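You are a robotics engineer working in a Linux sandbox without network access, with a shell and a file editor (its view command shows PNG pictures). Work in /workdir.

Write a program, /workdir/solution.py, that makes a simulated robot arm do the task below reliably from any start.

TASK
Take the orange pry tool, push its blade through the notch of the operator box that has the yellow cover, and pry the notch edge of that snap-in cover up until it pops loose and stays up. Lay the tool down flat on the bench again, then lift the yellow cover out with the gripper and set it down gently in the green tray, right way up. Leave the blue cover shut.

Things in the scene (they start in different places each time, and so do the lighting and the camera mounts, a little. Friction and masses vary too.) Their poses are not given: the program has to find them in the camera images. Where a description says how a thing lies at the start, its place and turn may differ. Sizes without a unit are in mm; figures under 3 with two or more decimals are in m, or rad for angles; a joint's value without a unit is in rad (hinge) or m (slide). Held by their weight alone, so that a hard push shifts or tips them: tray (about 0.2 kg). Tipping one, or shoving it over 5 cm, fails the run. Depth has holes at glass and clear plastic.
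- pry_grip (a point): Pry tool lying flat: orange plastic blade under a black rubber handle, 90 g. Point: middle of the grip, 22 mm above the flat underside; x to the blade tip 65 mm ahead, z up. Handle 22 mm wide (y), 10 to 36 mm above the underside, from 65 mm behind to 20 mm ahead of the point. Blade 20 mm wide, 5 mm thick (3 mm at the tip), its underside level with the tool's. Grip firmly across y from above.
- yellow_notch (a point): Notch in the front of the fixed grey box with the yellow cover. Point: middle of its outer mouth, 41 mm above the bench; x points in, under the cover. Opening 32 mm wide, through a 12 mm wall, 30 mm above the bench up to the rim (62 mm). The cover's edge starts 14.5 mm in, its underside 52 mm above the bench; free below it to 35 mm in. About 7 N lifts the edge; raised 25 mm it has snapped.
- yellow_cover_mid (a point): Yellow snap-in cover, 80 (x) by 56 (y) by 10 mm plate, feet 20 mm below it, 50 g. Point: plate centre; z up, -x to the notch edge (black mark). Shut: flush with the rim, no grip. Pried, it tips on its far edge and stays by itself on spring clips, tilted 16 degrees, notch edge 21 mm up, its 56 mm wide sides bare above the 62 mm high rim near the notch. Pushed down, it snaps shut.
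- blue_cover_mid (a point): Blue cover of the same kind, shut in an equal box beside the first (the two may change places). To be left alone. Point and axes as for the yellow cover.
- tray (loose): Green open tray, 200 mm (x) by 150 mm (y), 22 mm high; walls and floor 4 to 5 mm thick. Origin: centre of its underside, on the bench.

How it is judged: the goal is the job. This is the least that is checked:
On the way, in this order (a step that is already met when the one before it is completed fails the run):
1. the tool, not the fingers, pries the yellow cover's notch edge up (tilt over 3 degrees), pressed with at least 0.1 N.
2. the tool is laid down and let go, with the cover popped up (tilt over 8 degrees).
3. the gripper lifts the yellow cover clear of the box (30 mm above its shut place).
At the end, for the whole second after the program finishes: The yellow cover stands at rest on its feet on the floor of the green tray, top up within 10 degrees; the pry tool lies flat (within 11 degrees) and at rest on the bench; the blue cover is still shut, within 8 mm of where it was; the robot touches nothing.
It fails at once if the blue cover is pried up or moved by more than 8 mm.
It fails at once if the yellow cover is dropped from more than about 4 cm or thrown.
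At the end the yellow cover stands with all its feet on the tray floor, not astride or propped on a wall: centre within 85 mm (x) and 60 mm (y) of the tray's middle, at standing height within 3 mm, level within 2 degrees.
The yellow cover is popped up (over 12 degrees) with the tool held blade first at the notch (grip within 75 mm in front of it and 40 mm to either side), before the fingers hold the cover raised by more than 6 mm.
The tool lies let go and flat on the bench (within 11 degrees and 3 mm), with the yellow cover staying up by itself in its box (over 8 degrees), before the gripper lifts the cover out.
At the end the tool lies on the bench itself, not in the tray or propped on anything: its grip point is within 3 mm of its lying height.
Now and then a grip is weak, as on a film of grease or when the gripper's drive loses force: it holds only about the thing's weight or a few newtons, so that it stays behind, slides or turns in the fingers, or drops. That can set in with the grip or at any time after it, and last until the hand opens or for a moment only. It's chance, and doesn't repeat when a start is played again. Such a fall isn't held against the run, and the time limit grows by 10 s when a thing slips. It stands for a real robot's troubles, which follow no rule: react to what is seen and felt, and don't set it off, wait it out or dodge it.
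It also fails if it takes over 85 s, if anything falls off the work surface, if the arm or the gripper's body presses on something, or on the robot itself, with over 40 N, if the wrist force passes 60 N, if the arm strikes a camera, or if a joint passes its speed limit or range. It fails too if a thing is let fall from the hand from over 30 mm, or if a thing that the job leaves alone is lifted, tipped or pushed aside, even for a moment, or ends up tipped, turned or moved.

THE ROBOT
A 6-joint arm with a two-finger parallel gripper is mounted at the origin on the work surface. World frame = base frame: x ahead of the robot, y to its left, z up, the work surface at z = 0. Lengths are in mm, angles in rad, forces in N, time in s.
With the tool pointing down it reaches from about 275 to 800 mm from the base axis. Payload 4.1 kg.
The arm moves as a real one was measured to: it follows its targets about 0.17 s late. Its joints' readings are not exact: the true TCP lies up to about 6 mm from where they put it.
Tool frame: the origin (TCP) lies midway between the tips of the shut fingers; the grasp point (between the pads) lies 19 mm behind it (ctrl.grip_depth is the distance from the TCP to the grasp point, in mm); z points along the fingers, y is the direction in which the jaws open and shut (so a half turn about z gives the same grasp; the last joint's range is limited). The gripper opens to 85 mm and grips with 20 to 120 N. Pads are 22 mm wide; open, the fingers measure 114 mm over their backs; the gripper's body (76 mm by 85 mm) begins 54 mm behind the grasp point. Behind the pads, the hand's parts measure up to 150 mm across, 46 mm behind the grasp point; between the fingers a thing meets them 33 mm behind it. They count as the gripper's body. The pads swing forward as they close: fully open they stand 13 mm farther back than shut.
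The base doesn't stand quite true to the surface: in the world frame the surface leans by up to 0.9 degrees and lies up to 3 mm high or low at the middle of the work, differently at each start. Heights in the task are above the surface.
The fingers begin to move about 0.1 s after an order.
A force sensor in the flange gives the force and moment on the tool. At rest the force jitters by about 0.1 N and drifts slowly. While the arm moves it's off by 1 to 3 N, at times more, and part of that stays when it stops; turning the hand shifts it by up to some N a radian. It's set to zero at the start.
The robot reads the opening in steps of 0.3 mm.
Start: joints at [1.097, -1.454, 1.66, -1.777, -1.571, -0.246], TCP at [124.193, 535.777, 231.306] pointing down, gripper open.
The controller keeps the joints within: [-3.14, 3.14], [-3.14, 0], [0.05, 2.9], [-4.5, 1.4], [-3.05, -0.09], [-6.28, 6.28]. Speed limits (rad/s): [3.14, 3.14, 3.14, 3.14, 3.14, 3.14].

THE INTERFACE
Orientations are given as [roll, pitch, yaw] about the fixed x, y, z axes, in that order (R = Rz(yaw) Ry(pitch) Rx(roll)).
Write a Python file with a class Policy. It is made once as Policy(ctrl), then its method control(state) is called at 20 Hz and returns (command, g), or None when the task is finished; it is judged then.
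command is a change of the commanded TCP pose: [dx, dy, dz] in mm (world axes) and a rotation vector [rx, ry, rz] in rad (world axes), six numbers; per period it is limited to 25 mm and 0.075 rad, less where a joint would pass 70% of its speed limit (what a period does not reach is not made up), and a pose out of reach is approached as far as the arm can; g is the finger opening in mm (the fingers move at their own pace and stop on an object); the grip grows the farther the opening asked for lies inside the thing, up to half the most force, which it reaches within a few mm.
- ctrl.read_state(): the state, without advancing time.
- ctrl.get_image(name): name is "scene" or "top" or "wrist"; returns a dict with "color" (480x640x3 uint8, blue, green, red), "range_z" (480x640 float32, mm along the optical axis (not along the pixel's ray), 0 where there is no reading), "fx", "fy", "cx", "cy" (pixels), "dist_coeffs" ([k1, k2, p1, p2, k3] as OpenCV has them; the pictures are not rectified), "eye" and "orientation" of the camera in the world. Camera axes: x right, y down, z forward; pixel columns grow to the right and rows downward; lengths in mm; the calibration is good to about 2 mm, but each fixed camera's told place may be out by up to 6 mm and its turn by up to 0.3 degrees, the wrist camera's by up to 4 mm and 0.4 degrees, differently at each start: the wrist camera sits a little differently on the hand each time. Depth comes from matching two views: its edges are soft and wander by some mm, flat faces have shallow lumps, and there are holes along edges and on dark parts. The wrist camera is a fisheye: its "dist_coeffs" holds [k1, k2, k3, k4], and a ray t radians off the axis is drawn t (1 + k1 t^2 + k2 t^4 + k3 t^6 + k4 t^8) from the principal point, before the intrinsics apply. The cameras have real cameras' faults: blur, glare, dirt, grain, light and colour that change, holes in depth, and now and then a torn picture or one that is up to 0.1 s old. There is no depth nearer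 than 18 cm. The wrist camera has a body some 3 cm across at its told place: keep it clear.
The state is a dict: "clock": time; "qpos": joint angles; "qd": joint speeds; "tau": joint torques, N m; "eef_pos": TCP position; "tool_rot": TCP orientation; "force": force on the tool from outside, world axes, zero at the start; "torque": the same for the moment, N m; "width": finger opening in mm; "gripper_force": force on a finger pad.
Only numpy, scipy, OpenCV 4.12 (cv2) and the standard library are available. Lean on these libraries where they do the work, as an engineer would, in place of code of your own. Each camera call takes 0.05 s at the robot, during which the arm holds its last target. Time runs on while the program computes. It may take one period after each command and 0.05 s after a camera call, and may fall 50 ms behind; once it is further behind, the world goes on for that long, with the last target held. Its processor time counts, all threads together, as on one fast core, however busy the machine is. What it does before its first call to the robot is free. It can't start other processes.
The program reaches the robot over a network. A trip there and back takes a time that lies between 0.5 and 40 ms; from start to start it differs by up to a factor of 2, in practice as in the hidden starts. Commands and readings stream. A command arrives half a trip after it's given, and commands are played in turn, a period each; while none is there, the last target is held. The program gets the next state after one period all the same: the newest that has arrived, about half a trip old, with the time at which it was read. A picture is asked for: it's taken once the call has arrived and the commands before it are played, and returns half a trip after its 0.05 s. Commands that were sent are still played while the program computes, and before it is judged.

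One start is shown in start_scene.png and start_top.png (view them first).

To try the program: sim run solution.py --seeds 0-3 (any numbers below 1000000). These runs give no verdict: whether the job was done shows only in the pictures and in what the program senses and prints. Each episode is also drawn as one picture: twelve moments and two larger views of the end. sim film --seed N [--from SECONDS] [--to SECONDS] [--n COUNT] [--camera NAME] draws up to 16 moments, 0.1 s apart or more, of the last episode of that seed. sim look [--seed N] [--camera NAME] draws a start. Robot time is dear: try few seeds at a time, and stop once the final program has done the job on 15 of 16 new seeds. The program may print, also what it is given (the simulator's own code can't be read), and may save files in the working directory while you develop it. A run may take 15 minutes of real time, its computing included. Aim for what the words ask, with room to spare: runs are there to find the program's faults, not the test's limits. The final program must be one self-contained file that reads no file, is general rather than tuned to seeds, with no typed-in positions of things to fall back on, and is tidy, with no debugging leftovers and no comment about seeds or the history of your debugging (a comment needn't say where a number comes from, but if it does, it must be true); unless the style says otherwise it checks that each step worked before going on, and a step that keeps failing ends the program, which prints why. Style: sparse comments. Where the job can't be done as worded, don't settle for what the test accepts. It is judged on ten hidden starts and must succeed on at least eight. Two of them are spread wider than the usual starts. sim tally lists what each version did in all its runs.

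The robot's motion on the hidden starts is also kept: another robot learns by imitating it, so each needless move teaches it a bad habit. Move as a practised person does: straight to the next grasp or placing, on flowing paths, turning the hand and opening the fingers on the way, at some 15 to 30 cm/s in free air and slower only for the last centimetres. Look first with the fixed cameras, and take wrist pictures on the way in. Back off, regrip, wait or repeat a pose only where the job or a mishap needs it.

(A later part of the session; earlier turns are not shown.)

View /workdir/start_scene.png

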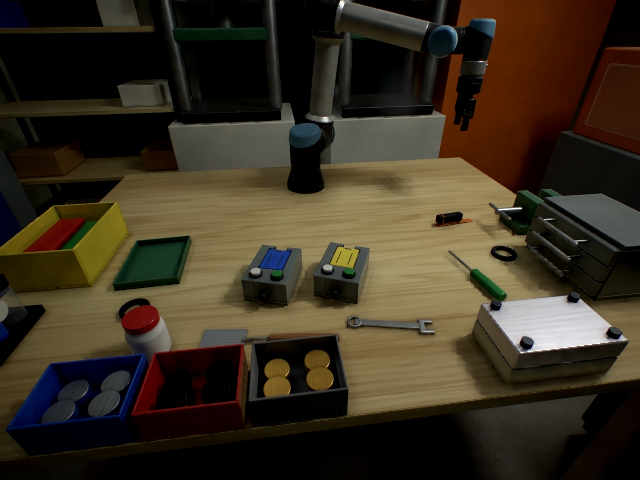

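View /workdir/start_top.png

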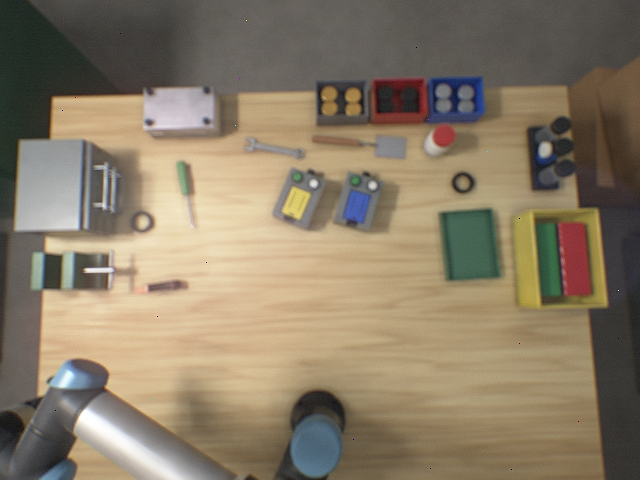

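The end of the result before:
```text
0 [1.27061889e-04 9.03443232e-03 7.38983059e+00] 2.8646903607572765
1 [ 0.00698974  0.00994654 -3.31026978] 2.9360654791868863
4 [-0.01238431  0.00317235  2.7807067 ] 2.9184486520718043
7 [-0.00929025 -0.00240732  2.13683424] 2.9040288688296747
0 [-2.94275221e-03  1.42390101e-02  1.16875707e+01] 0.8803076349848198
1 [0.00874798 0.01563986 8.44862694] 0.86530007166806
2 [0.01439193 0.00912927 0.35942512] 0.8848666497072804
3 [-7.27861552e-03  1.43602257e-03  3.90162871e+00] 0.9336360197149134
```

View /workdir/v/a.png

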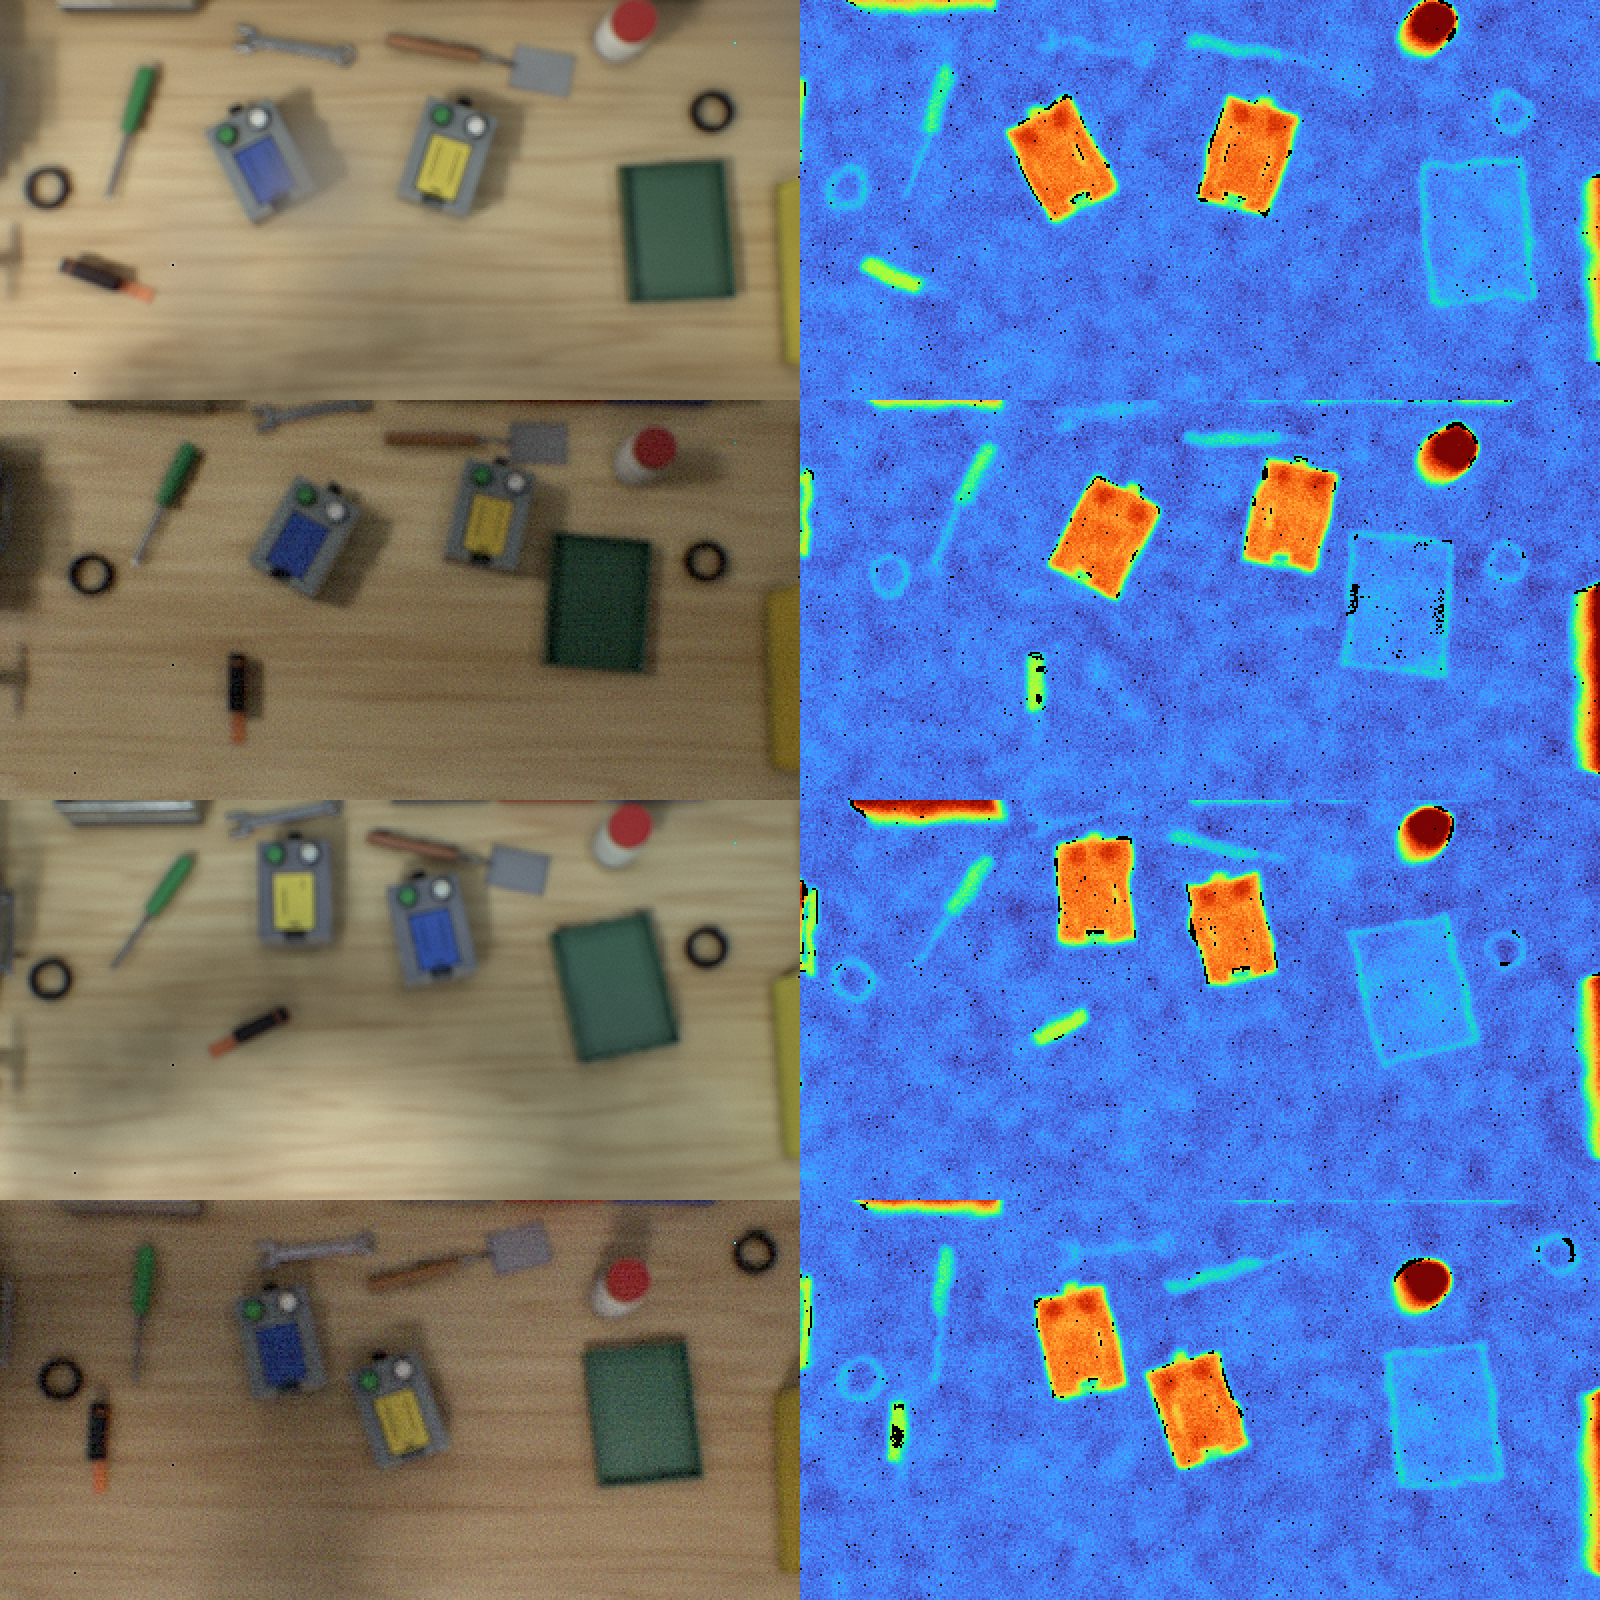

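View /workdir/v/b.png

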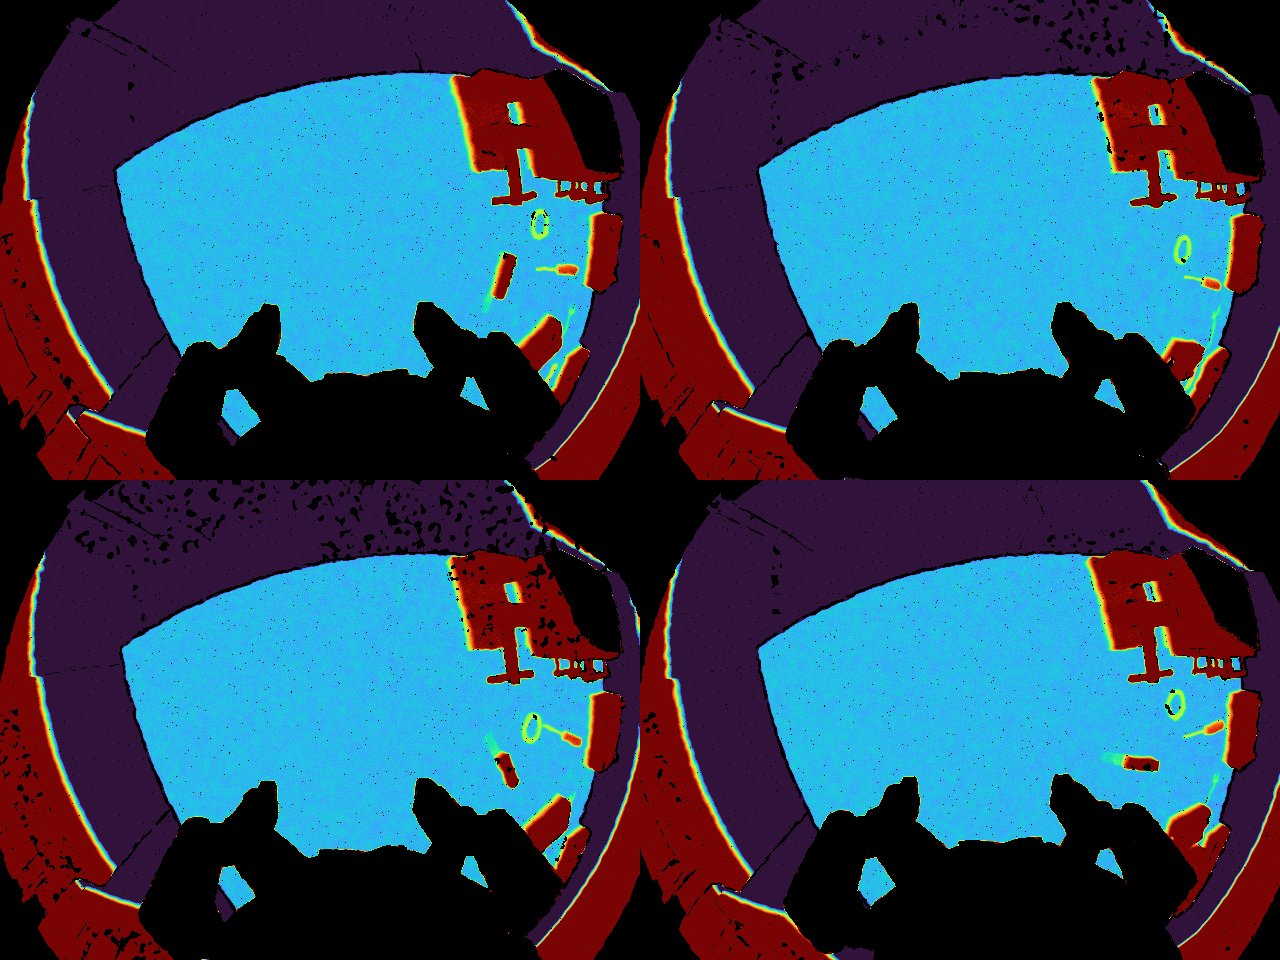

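```bash
cd /workdir; cat > base.py <<'E'
import cv2
import numpy as np
from scipy.signal.windows import tukey
from scipy.spatial.transform import Rotation

DT = 0.05
FLIP = np.diag([1.0, -1.0, -1.0, 1.0])


def frame(x=0.0, y=0.0, z=0.0, yaw=0.0, pitch=0.0, roll=0.0):
    T = np.eye(4)
    T[:3, :3] = Rotation.from_euler("ZYX", [yaw, pitch, roll]).as_matrix()
    T[:3, 3] = x, y, z
    return T

def told_frame(position, rpy):
    return frame(*position, *rpy[::-1])

def coords(T):
    return np.r_[T[:3, 3], Rotation.from_matrix(T[:3, :3]).as_euler("ZYX")]

def apply(T, points):
    return np.asarray(points) @ T[:3, :3].T + T[:3, 3]

def wrap(a):
    return (a + np.pi) % (2 * np.pi) - np.pi
inv=np.linalg.inv

class View:
    def __init__(self, image, fisheye, bench=np.eye(4)):
        self.color, self.depth = image["color"], image["range_z"]
        self.K = np.array([[image["fx"], 0, image["cx"]], [0, image["fy"], image["cy"]], [0, 0, 1.0]])
        self.dist = np.asarray(image["dist_coeffs"], float)
        self.fisheye = fisheye
        self.pose = inv(bench) @ told_frame(image["eye"], image["orientation"])

    def rays(self, pixels):
        undistort = cv2.fisheye.undistortPoints if self.fisheye else cv2.undistortPoints
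        flat = undistort(np.ascontiguousarray(pixels, float).reshape(-1, 1, 2), self.K, self.dist).reshape(-1, 2)
        return np.c_[flat, np.ones(len(flat))] @ self.pose[:3, :3].T

    def project(self, points):
        p = apply(inv(self.pose), points).reshape(-1, 1, 3)
        p[..., 2] = np.maximum(p[..., 2], 1.0)
        if self.fisheye:
            return cv2.fisheye.distortPoints(p[..., :2] / p[..., 2:], self.K, self.dist).reshape(-1, 2)
        return cv2.projectPoints(p, np.zeros(3), np.zeros(3), self.K, self.dist)[0].reshape(-1, 2)

    def cloud(self, step):
        v, u = np.mgrid[0:480:step, 0:640:step]
        depth = self.depth[::step, ::step]
        points = self.rays(np.dstack([u, v])).reshape(*u.shape, 3) * depth[..., None] + self.pose[:3, 3]
        points[depth <= 0] = np.nan
        return points

def fit_bench(points):
    p = points.reshape(-1, 3)
    p = p[(np.abs(p[:, 2]) < 30) & (np.hypot(p[:, 0], p[:, 1]) < 850)]
    A = np.c_[p[:, :2], np.ones(len(p))]
    c = np.array([0, 0, np.median(p[:, 2])])
    for band in (15, 8, 5, 5):
        near = np.abs(p[:, 2] - A @ c) < band
        c = np.linalg.lstsq(A[near], p[near, 2], rcond=None)[0]
    return frame(z=c[2], pitch=-np.arctan(c[0]), roll=np.arctan(c[1]))
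E
cat > coarse.py <<'E'
from base import *
CELL=2.5
class Survey:
    """Heights and colours of the bench as the top camera sees it."""
    def __init__(self, view):
        self.view=view
        depth=view.depth
        holes=(depth<=0).astype(np.uint8)
        _,near=cv2.distanceTransformWithLabels(holes,cv2.DIST_L2,3,labelType=cv2.DIST_LABEL_PIXEL)
        view.depth=cv2.medianBlur(depth[holes==0][near-1],3)
        self.points=view.cloud(1)
        self.height=self.points[...,2]
        self.color=cv2.GaussianBlur(view.color,(0,0),0.8).astype(np.float32)+4
    def blobs(self, mask, z, min_px):
        for c in cv2.findContours(mask.astype(np.uint8),cv2.RETR_EXTERNAL,cv2.CHAIN_APPROX_NONE)[0]:
            if cv2.contourArea(c)<min_px: continue
            r=self.view.rays(c); e=self.view.pose[:3,3]
            p=e+r*((z-e[2])/r[:,2:])
            (x,y),(a,b),t=cv2.minAreaRect(p[:,:2].astype(np.float32))
            if a<b: a,b,t=b,a,t+90
            yield x,y,np.radians(t),a,b,cv2.contourArea(p[:,:2].astype(np.float32))/(a*b)
if __name__=='__main__':
  import pickle,time
  for i in range(8):
    d=pickle.load(open(f'data/s{i}.pkl','rb'))
    t=time.time()
    B=fit_bench(View(d['top'],False).cloud(6))
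    S=Survey(View(d['top'],False,B))
    b,g,r=cv2.split(S.color); h=S.height
    print(i,time.time()-t)
    for n,m,z,k in (('cover',(h>48)&(h<75)&((np.minimum(r,g)-b)>0.3*r),62,150),('tray',(h<30)&(h>-15)&(g>1.1*r)&(g>b),15,1500),('tool',(h>22)&(h<48)&(r<0.4*np.median(r[abs(h)<5])),36,60)):
        for x in S.blobs(m,z,k): print('  ',n,np.round(x,2))
E
python3 coarse.py
```

```text
0 0.16780591011047363
   cover [ 4.4147e+02 -7.3215e+02  4.5000e-01  2.9282e+02  1.3102e+02  8.0000e-02]
   cover [ 4.2556e+02 -5.7996e+02  3.1200e+00  2.6594e+02  2.5100e+01  4.0000e-01]
   cover [568.81 -87.26   2.81  82.81  57.87   0.9 ]
   cover [ 8.9089e+02 -5.8160e+01  3.1300e+00  8.0740e+01  3.7290e+01  6.9000e-01]
   tray [ 4.8334e+02 -4.2551e+02  4.0000e-02  1.9631e+02  1.5066e+02  9.6000e-01]
   tray [9.7286e+02 8.9239e+02 0.0000e+00 5.4532e+02 4.2660e+01 7.2000e-01]
   tool [ 39.4  -16.8    1.04 139.06  80.19   0.16]
   tool [398.82 624.79   1.56  32.18  27.76   0.64]
   tool [422.37 394.3    1.19  58.38  12.78   0.66]
   tool [457.38 615.98   1.56  56.39  33.68   0.64]
   tool [4.3027e+02 7.1715e+02 3.1100e+00 9.5130e+01 1.7100e+01 6.6000e-01]
   tool [ 8.4053e+02 -4.0825e+02  1.6000e+00  1.3728e+02  1.2000e+01  5.9000e-01]
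   tool [ 9.0231e+02 -2.8974e+02  3.0500e+00  7.6010e+01  4.4400e+01  7.7000e-01]
   tool [ 9.1110e+02 -3.6613e+02  9.0000e-02  1.0731e+02  3.1860e+01  2.5000e-01]
   tool [ 9.2785e+02 -4.7672e+02  6.9000e-01  1.2587e+02  9.5340e+01  2.2000e-01]
   tool [9.8438e+02 8.9819e+02 3.1300e+00 4.9138e+02 3.3670e+01 4.3000e-01]
1 0.13164091110229492
   cover [ 4.2559e+02 -5.8382e+02  0.0000e+00  2.6514e+02  2.3840e+01  4.1000e-01]
   cover [ 4.3275e+02 -7.4694e+02  3.0000e-01  2.8555e+02  1.0772e+02  1.0000e-01]
   cover [ 638.92 -149.46    2.95   86.72   58.35    0.87]
   cover [ 8.9863e+02 -5.5840e+01  1.0000e-02  8.9480e+01  2.9570e+01  5.6000e-01]
   tray [ 538.35 -321.92    3.09  199.33  149.66    0.94]
   tray [9.6828e+02 9.0242e+02 3.1400e+00 5.3431e+02 4.2090e+01 6.8000e-01]
   tool [ 3.9390e+01 -4.7400e+00  1.4400e+00  1.4245e+02  8.7790e+01  1.4000e-01]
   tool [3.9601e+02 6.2012e+02 1.7100e+00 7.1840e+01 3.3590e+01 5.7000e-01]
   tool [4.0248e+02 2.0666e+02 4.0000e-02 6.2790e+01 1.7140e+01 8.8000e-01]
   tool [4.5548e+02 6.2195e+02 1.4400e+00 5.4140e+01 3.0080e+01 4.9000e-01]
   tool [4.2592e+02 7.2148e+02 1.0000e-02 9.6520e+01 2.2440e+01 5.9000e-01]
   tool [ 8.4891e+02 -4.1589e+02  1.4500e+00  1.6022e+02  2.9840e+01  2.6000e-01]
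   tool [ 9.0967e+02 -3.6736e+02  3.0500e+00  9.4040e+01  2.3240e+01  3.1000e-01]
   tool [ 9.1704e+02 -4.2160e+02  1.6000e+00  1.5639e+02  1.1099e+02  2.0000e-01]
   tool [ 9.1461e+02 -2.5652e+02  1.5200e+00  1.3256e+02  9.7840e+01  3.9000e-01]
   tool [ 9.1406e+02 -1.3981e+02  4.6000e-01  1.4139e+02  9.5320e+01  1.2000e-01]
   tool [9.6505e+02 9.0632e+02 0.0000e+00 5.0950e+02 3.1720e+01 5.6000e-01]
2 0.05002331733703613
   cover [ 4.1816e+02 -6.8908e+02  1.0000e-02  2.5758e+02  1.5470e+02  8.0000e-02]
   cover [ 4.1940e+02 -5.8775e+02  4.0000e-02  2.6136e+02  2.9590e+01  3.2000e-01]
   cover [6.1393e+02 1.3644e+02 3.5000e-01 7.9580e+01 5.4800e+01 8.9000e-01]
   tray [ 4.2175e+02 -2.7637e+02  1.5000e-01  1.9861e+02  1.5256e+02  9.4000e-01]
   tray [9.4587e+02 8.8793e+02 3.0100e+00 5.2264e+02 9.2690e+01 3.4000e-01]
   tool [ 3.8600e+01 -1.8850e+01  1.2300e+00  1.4585e+02  7.2170e+01  1.3000e-01]
   tool [3.8990e+02 6.1207e+02 1.5900e+00 6.7880e+01 3.7380e+01 5.8000e-01]
   tool [453.42 613.49   1.59  54.06  37.7    0.74]
   tool [4.2090e+02 7.1123e+02 0.0000e+00 9.8510e+01 2.0490e+01 5.9000e-01]
   tool [ 7.1652e+02 -6.7331e+02  8.0000e-01  7.6880e+01  4.1300e+01  2.6000e-01]
   tool [ 8.4416e+02 -4.2556e+02  1.4700e+00  1.6227e+02  4.1890e+01  1.7000e-01]
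   tool [ 9.0648e+02 -2.9391e+02  0.0000e+00  8.9000e+01  5.3170e+01  6.6000e-01]
   tool [ 9.0696e+02 -2.2634e+02  2.0000e-02  9.1720e+01  5.3220e+01  2.5000e-01]
   tool [ 9.3667e+02 -9.5510e+01  1.5900e+00  1.3655e+02  3.9940e+01  2.4000e-01]
   tool [ 9.1015e+02 -4.2938e+02  1.5700e+00  1.5915e+02  1.1301e+02  2.4000e-01]
   tool [9.4373e+02 8.9517e+02 3.0500e+00 4.9874e+02 6.4650e+01 2.9000e-01]
3 0.06107306480407715
   cover [ 4.1136e+02 -6.8776e+02  1.0000e-02  2.5957e+02  1.6091e+02  9.0000e-02]
   cover [ 4.1680e+02 -5.8594e+02  3.0900e+00  2.6627e+02  3.0940e+01  3.0000e-01]
   cover [669.02 -37.68   2.81  81.53  56.22   0.9 ]
   cover [ 8.8595e+02 -5.6140e+01  1.0000e-02  8.0760e+01  3.2670e+01  5.7000e-01]
   tray [ 507.69 -363.18    3.13  185.76  143.46    0.96]
   tray [9.8056e+02 8.9651e+02 3.0300e+00 5.8782e+02 9.5020e+01 3.3000e-01]
   tool [2.2040e+01 2.6550e+01 2.0200e+00 1.6137e+02 8.3050e+01 1.2000e-01]
   tool [392.41 618.35   1.67  59.35  40.39   0.73]
   tool [417.94 386.11   2.81  84.57  26.39   0.79]
   tool [4.2611e+02 6.6599e+02 1.6300e+00 1.5424e+02 1.1274e+02 1.7000e-01]
   tool [ 7.1939e+02 -6.6416e+02  4.9000e-01  1.0282e+02  5.8040e+01  2.4000e-01]
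   tool [ 8.9733e+02 -2.9162e+02  0.0000e+00  7.9140e+01  4.5330e+01  8.0000e-01]
   tool [ 9.0011e+02 -2.2308e+02  3.1300e+00  8.6000e+01  4.5350e+01  3.4000e-01]
   tool [ 8.9222e+02 -4.2272e+02  1.5500e+00  1.5583e+02  1.3375e+02  3.4000e-01]
   tool [ 9.0721e+02 -9.8190e+01  1.5100e+00  1.6513e+02  1.0040e+02  1.6000e-01]
   tool [9.7618e+02 9.0172e+02 3.0600e+00 5.6542e+02 6.8210e+01 2.4000e-01]
4 0.058374643325805664
   cover [ 4.1495e+02 -5.7162e+02  3.0000e-02  2.6069e+02  2.6880e+01  3.7000e-01]
   cover [ 4.1842e+02 -6.9779e+02  1.1000e-01  2.6587e+02  1.7279e+02  7.0000e-02]
   cover [664.39 136.67   3.13  82.55  54.58   0.94]
   tray [ 5.4104e+02 -3.2964e+02  1.8000e-01  2.0118e+02  1.5333e+02  9.5000e-01]
   tray [9.7872e+02 9.0216e+02 3.1200e+00 5.9225e+02 5.4890e+01 5.8000e-01]
   tool [ 34.82 -20.98   0.91 128.68  50.88   0.19]
   tool [445.05 626.49   1.55  62.15  37.17   0.65]
   tool [4.1917e+02 7.2179e+02 6.0000e-02 9.4910e+01 2.5650e+01 5.5000e-01]
   tool [490.97 188.     2.02  77.85  18.23   0.77]
   tool [6.9997e+02 3.2217e+02 2.5700e+00 8.2420e+01 1.1640e+01 5.7000e-01]
   tool [ 7.0440e+02 -6.5721e+02  8.8000e-01  6.9970e+01  3.6100e+01  3.3000e-01]
   tool [ 8.3303e+02 -4.0315e+02  1.5500e+00  1.4050e+02  1.5520e+01  5.4000e-01]
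   tool [ 8.9322e+02 -2.8410e+02  3.1200e+00  7.5330e+01  4.8040e+01  6.0000e-01]
   tool [ 8.9622e+02 -2.0870e+02  3.1100e+00  7.9000e+01  5.1080e+01  4.4000e-01]
   tool [ 9.0417e+02 -4.1850e+02  1.6100e+00  1.6726e+02  1.1319e+02  2.5000e-01]
   tool [9.7424e+02 9.0718e+02 3.1300e+00 5.7002e+02 3.0520e+01 5.9000e-01]
5 0.06485772132873535
   cover [ 4.1753e+02 -6.8970e+02  2.0000e-02  2.6098e+02  1.5055e+02  7.0000e-02]
   cover [ 4.2306e+02 -5.8598e+02  3.1300e+00  2.6800e+02  2.7970e+01  3.5000e-01]
   cover [5.8765e+02 1.9691e+02 1.1000e-01 8.1490e+01 5.6360e+01 9.0000e-01]
   cover [ 8.889e+02 -5.936e+01  2.000e-02  8.778e+01  2.895e+01  6.100e-01]
   tray [ 509.59 -432.1     2.96  194.23  146.5     0.96]
   tray [9.5266e+02 8.9468e+02 3.0500e+00 5.5553e+02 8.2460e+01 3.7000e-01]
   tool [ 3.0790e+01 -9.5500e+00  1.4000e+00  1.4262e+02  9.0610e+01  1.4000e-01]
   tool [388.55 616.13   1.54  61.09  40.65   0.65]
   tool [438.07 418.54   2.2   78.6   22.62   0.69]
   tool [447.61 615.26   1.34  68.33  31.29   0.63]
   tool [4.1893e+02 7.1408e+02 3.1300e+00 1.0345e+02 2.6010e+01 4.2000e-01]
   tool [ 7.2119e+02 -6.6795e+02  6.5000e-01  8.2060e+01  4.5410e+01  2.0000e-01]
   tool [ 8.4586e+02 -4.1359e+02  1.5500e+00  1.4814e+02  3.0790e+01  2.4000e-01]
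   tool [ 9.0158e+02 -2.2078e+02  1.0000e-02  8.3790e+01  4.4230e+01  4.2000e-01]
   tool [ 9.0318e+02 -2.9038e+02  2.9700e+00  8.8000e+01  5.2160e+01  6.2000e-01]
   tool [ 9.0914e+02 -4.2777e+02  1.3600e+00  1.4941e+02  9.6940e+01  1.7000e-01]
   tool [ 9.4403e+02 -1.1776e+02  1.4700e+00  8.7680e+01  2.6790e+01  4.3000e-01]
   tool [9.5129e+02 8.9648e+02 3.0700e+00 5.2456e+02 5.5790e+01 3.2000e-01]
6 0.0598301887512207
   cover [ 4.2001e+02 -5.8085e+02  3.1100e+00  2.6166e+02  2.3390e+01  4.2000e-01]
   cover [ 4.3916e+02 -7.2899e+02  4.4000e-01  2.8570e+02  1.4093e+02  7.0000e-02]
   cover [644.52  41.79   2.79  78.45  54.76   0.9 ]
   cover [ 8.8873e+02 -5.7730e+01  1.6000e-01  7.6900e+01  3.2770e+01  5.7000e-01]
   tray [ 5.3233e+02 -3.0939e+02  7.0000e-02  1.9946e+02  1.5331e+02  9.6000e-01]
   tray [9.6741e+02 8.9419e+02 1.0000e-02 5.4780e+02 4.5010e+01 6.8000e-01]
   tool [ 3.4730e+01 -2.9900e+00  1.4000e+00  1.4175e+02  8.1540e+01  1.3000e-01]
   tool [395.21 631.62   2.71  37.57  20.4    0.65]
   tool [424.1  715.57   3.12  89.96  16.36   0.74]
   tool [452.12 621.12   1.56  42.41  36.79   0.66]
   tool [6.4879e+02 5.5301e+02 3.0800e+00 1.0592e+02 1.3740e+01 6.1000e-01]
   tool [ 7.0434e+02 -6.7024e+02  1.0300e+00  6.3070e+01  3.7260e+01  3.0000e-01]
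   tool [ 8.3589e+02 -4.1710e+02  1.5900e+00  1.4966e+02  1.2060e+01  5.5000e-01]
   tool [ 8.9680e+02 -2.9075e+02  3.1100e+00  7.5570e+01  4.8000e+01  7.6000e-01]
   tool [ 9.0009e+02 -2.2209e+02  3.1100e+00  8.0900e+01  5.3910e+01  3.1000e-01]
   tool [ 8.9880e+02 -4.2782e+02  1.5600e+00  1.4088e+02  9.9620e+01  3.0000e-01]
   tool [9.7455e+02 8.9658e+02 2.0000e-02 5.0292e+02 3.1430e+01 5.0000e-01]
7 0.05565929412841797
   cover [ 4.967e+02 -3.182e+01  3.500e-01  8.359e+01  5.805e+01  8.800e-01]
   cover [ 4.1627e+02 -5.8545e+02  1.2000e-01  2.6433e+02  4.7570e+01  1.9000e-01]
   cover [ 4.2102e+02 -6.9103e+02  2.0000e-02  2.7137e+02  1.5792e+02  8.0000e-02]
   cover [ 8.8655e+02 -5.4570e+01  1.0000e-02  7.7590e+01  3.4660e+01  5.7000e-01]
   tray [ 5.1786e+02 -3.8326e+02  1.1000e-01  1.9922e+02  1.5068e+02  9.5000e-01]
   tray [9.5993e+02 8.9351e+02 3.1300e+00 5.4713e+02 4.7100e+01 6.8000e-01]
   tool [ 2.889e+01 -2.000e-01  1.660e+00  1.413e+02  8.916e+01  1.400e-01]
   tool [387.33 615.55   1.54  53.45  37.46   0.78]
   tool [4.2646e+02 6.5319e+02 1.6700e+00 1.5503e+02 1.0437e+02 1.6000e-01]
   tool [480.8  402.67   3.13  80.47  21.44   0.71]
   tool [ 7.0590e+02 -6.7496e+02  9.7000e-01  7.0440e+01  3.3400e+01  3.4000e-01]
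   tool [ 8.3816e+02 -4.1651e+02  1.5800e+00  1.4677e+02  1.2080e+01  5.6000e-01]
   tool [ 8.8745e+02 -3.6278e+02  2.4000e-01  7.6080e+01  2.8600e+01  3.7000e-01]
   tool [ 8.9846e+02 -2.9137e+02  3.0700e+00  7.8520e+01  3.9740e+01  8.5000e-01]
   tool [ 9.0053e+02 -2.1143e+02  2.9700e+00  8.5490e+01  2.3500e+01  3.2000e-01]
   tool [ 9.1452e+02 -4.2577e+02  1.5100e+00  1.5952e+02  1.0788e+02  1.8000e-01]
   tool [9.5574e+02 9.0051e+02 1.0000e-02 5.2483e+02 2.9430e+01 6.0000e-01]
```

```bash
cd /workdir; cat > coarse.py <<'E'
from base import *

def patch(x0, x1, y0, y1, nx, ny):
    return np.stack(np.meshgrid(np.linspace(x0, x1, nx), np.linspace(y0, y1, ny)), -1).reshape(-1, 2)

def mirrored(points):
    return np.r_[points, points * [1, -1]]

def ramp(value, zero, one):
    return np.clip((value - zero) / (one - zero), 0, 1)

class Survey:
    CELL, ORIGIN, SHAPE = 4.0, np.array([-100.0, -860.0]), (250, 430)

    def __init__(self, view, step=1):
        points = view.cloud(step).reshape(-1, 3)
        color = view.color[::step, ::step].reshape(-1, 3)
        cell = (points[:, :2] - self.ORIGIN) / self.CELL + 0.5
        keep = (cell > 0).all(1) & (cell < self.SHAPE).all(1) & (points[:, 2] > -25)
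        index = np.ravel_multi_index(cell[keep].astype(int).T, self.SHAPE)
        sums = [np.bincount(index, w, np.prod(self.SHAPE)).reshape(self.SHAPE).astype(np.float32)
                for w in (None, points[keep, 2], *color[keep].T)]
        count, *sums = [cv2.GaussianBlur(s, (5, 5), 0.6) for s in sums]
        self.seen = count > 1e-3
        self.height, b, g, r = [s / np.maximum(count, 1e-3) for s in sums]
        bench = self.seen & (np.abs(self.height) < 5)
        b, g, r = np.log(b + 6), np.log(g + 6), np.log(r + 6)
        self.shade, self.red, self.yellow = [c - np.median(c[bench]) for c in (r, r - g, g - b)]

    def sample(self, grid, xy):
        i = np.rint((xy - self.ORIGIN) / self.CELL).astype(int)
        return grid[np.clip(i[..., 0], 0, self.SHAPE[0] - 1), np.clip(i[..., 1], 0, self.SHAPE[1] - 1)]

    def match(self, centres, parts, turn=2*np.pi):
        xy = np.argwhere(centres) * self.CELL + self.ORIGIN
        xy = xy[np.hypot(*xy.T) < 850]
        if not len(xy):
            return None
        yaws = np.arange(0, turn, np.radians(5))
        score = np.ones((len(yaws), len(xy)))
        for k, yaw in enumerate(yaws):
            R = frame(yaw=yaw)[:2, :2]
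            for grid, points in parts:
                score[k] *= self.sample(grid, xy[:, None] + points @ R.T).mean(1)
        k, j = np.unravel_index(score.argmax(), score.shape)
        offset = (yaws - yaws[k] + turn / 2) % turn - turn / 2
        near=(np.abs(offset)[:, None] < 0.5) & (np.hypot(*(xy - xy[j]).T) < 25)
        weight = np.maximum(score - 0.85 * score[k, j], 0) * near+1e-12
        weight /= weight.sum()
        print('   n',len(xy),'score %.2f second %.2f'%(score[k,j],(score*(np.hypot(*(xy - xy[j]).T) > 60)).max()),end=' ')
        return frame(*(weight.sum(0) @ xy), 0, yaws[k] + weight.sum(1) @ offset)

    def spread(self, grid, mm):
        n=int(mm/self.CELL)|1
        return cv2.blur(grid.astype(np.float32),(n,n))

    def tool(self):
        h=self.height
        raised = ramp(h, 12, 24) * ramp(h, 60, 48)
        handle = raised * ramp(self.shade, -0.4, -0.9)
        blade = ramp(self.red, 0.08, 0.28) * ramp(h, 30, 20) * self.seen
        centres = (handle > 0.3) & (self.spread(blade>0.6, 110) > 0.01)
        return self.match(centres, [(handle, patch(-61, 16, -7, 7, 12, 3)), (blade, patch(25, 61, -6, 6, 7, 3)),
                                    (1 - ramp(h,15,28), mirrored(patch(-60, 60, 20, 20, 8, 1)))])

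    def box(self):
        h=self.height
        top = ramp(h, 35, 50) * ramp(h, 105, 90)
        yellow = ramp(self.yellow, -0.1, 0.25) * ramp(self.red,0.3,0.15)
        return self.match(self.spread(top*yellow, 44)>0.5, [(top*yellow, patch(-35, 35, -23, 23, 7, 5)),
            (top*(1-yellow), np.r_[mirrored(patch(-42, 85, 35, 35, 10, 1)),patch(47,47,-24,24,1,5)]), (1-top, patch(-66,-66,-45,45,1,7))])

    def tray(self):
        green = ramp(self.red, -0.15, -0.35) * ramp(self.height, 45, 32)*self.seen
        inner=np.r_[mirrored(patch(-92,92,67,67,10,1)),patch(-92,92,-45,45,5,5)]
        outer=np.r_[mirrored(patch(-90,90,83,83,10,1)),patch(-108,108,-65,65,2,8)]
        return self.match(self.spread(green,130)>0.85,[(green,inner),(1-green,outer)],np.pi)

if __name__=='__main__':
  import pickle,time,glob
  for i in range(len(glob.glob('data/s*'))):
    d=pickle.load(open(f'data/s{i}.pkl','rb'))
    t=time.time()
    B=fit_bench(View(d['top'],False).cloud(6))
    S=Survey(View(d['top'],False,B))
    print(i,time.time()-t)
    for f in (S.tool,S.box,S.tray):
        t=time.time();T=f(); print(f.__name__,np.round(coords(T)[[0,1,3]],2),'%.3f'%(time.time()-t), [round(float(S.sample(g,apply(T,[45 if f==S.tool else 0,0,0])[:2])),2) for g in (S.shade,S.red,S.yellow)])
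E
python3 coarse.py
```

```text
0 0.11440372467041016
   n 58 score 0.51 second 0.00 tool [419.69 389.91  -1.94] 0.021 [0.22, 0.3, 0.1]
   n 1950 score 0.99 second 0.52 box [ 5.7148e+02 -8.7960e+01 -3.0000e-01] 0.335 [0.2, -0.06, 0.5]
   n 307 score 0.99 second 0.00 tray [ 4.8379e+02 -4.2815e+02  5.0000e-02] 0.034 [-0.82, -0.44, -0.08]
1 0.09041166305541992
   n 402 score 0.74 second 0.07 tool [387.76 208.38  -3.11] 0.059 [0.02, 0.39, 0.09]
   n 1810 score 0.98 second 0.53 box [ 6.4201e+02 -1.5041e+02 -2.1000e-01] 0.312 [0.07, 0.02, 0.5]
   n 315 score 1.00 second 0.00 tray [ 538.13 -323.8     3.07] 0.033 [-1.26, -0.56, 0.01]
2 0.0916900634765625
   n 183 score 0.53 second 0.10 tool [428.   385.13   2.08] 0.040 [0.18, 0.39, 0.14]
   n 1855 score 1.00 second 0.52 box [6.1654e+02 1.3786e+02 3.7000e-01] 0.315 [0.3, 0.02, 0.36]
   n 331 score 1.00 second 0.00 tray [ 4.2202e+02 -2.7867e+02  1.6000e-01] 0.039 [-0.83, -0.51, -0.07]
3 0.09862232208251953
   n 379 score 0.89 second 0.09 tool [397.92 397.71   2.84] 0.082 [-0.29, 0.45, 0.16]
   n 1778 score 0.98 second 0.52 box [ 6.7187e+02 -3.8410e+01 -3.1000e-01] 0.311 [0.12, -0.01, 0.46]
   n 247 score 0.82 second 0.00 tray [ 5.0924e+02 -3.6507e+02 -1.0000e-02] 0.031 [-0.84, -0.44, -0.1]
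4 0.11864328384399414
   n 180 score 0.85 second 0.09 tool [483.11 209.7    2.  ] 0.056 [-0.14, 0.43, 0.13]
   n 1894 score 1.00 second 0.52 box [6.6800e+02 1.3697e+02 5.0000e-02] 0.362 [0.13, -0.07, 0.49]
   n 327 score 0.99 second 0.00 tray [ 5.4235e+02 -3.3149e+02  1.8000e-01] 0.038 [-0.87, -0.45, -0.1]
5 0.10119247436523438
   n 155 score 0.90 second 0.09 tool [451.99 408.01  -0.96] 0.038 [0.03, 0.35, 0.26]
   n 1929 score 0.97 second 0.52 box [5.9009e+02 1.9776e+02 1.6000e-01] 0.344 [0.2, -0.08, 0.41]
   n 323 score 0.99 second 0.00 tray [ 510.81 -434.25    2.95] 0.039 [-0.97, -0.53, -0.08]
6 0.09240412712097168
   n 75 score 0.67 second 0.06 tool [372.48 206.79   2.62] 0.025 [0.17, 0.39, 0.09]
   n 1804 score 0.99 second 0.51 box [ 6.4724e+02  4.1580e+01 -3.4000e-01] 0.351 [0.16, -0.01, 0.45]
   n 338 score 1.00 second 0.00 tray [ 5.3355e+02 -3.1121e+02  6.0000e-02] 0.040 [-0.86, -0.54, -0.06]
7 0.10331273078918457
   n 216 score 0.81 second 0.09 tool [459.65 408.98  -3.12] 0.051 [0.17, 0.38, 0.26]
   n 1878 score 0.98 second 0.52 box [ 4.9843e+02 -3.1060e+01  3.7000e-01] 0.371 [0.06, -0.07, 0.54]
   n 346 score 1.00 second 0.00 tray [ 5.1855e+02 -3.8549e+02  1.0000e-01] 0.040 [-0.72, -0.5, -0.04]
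```

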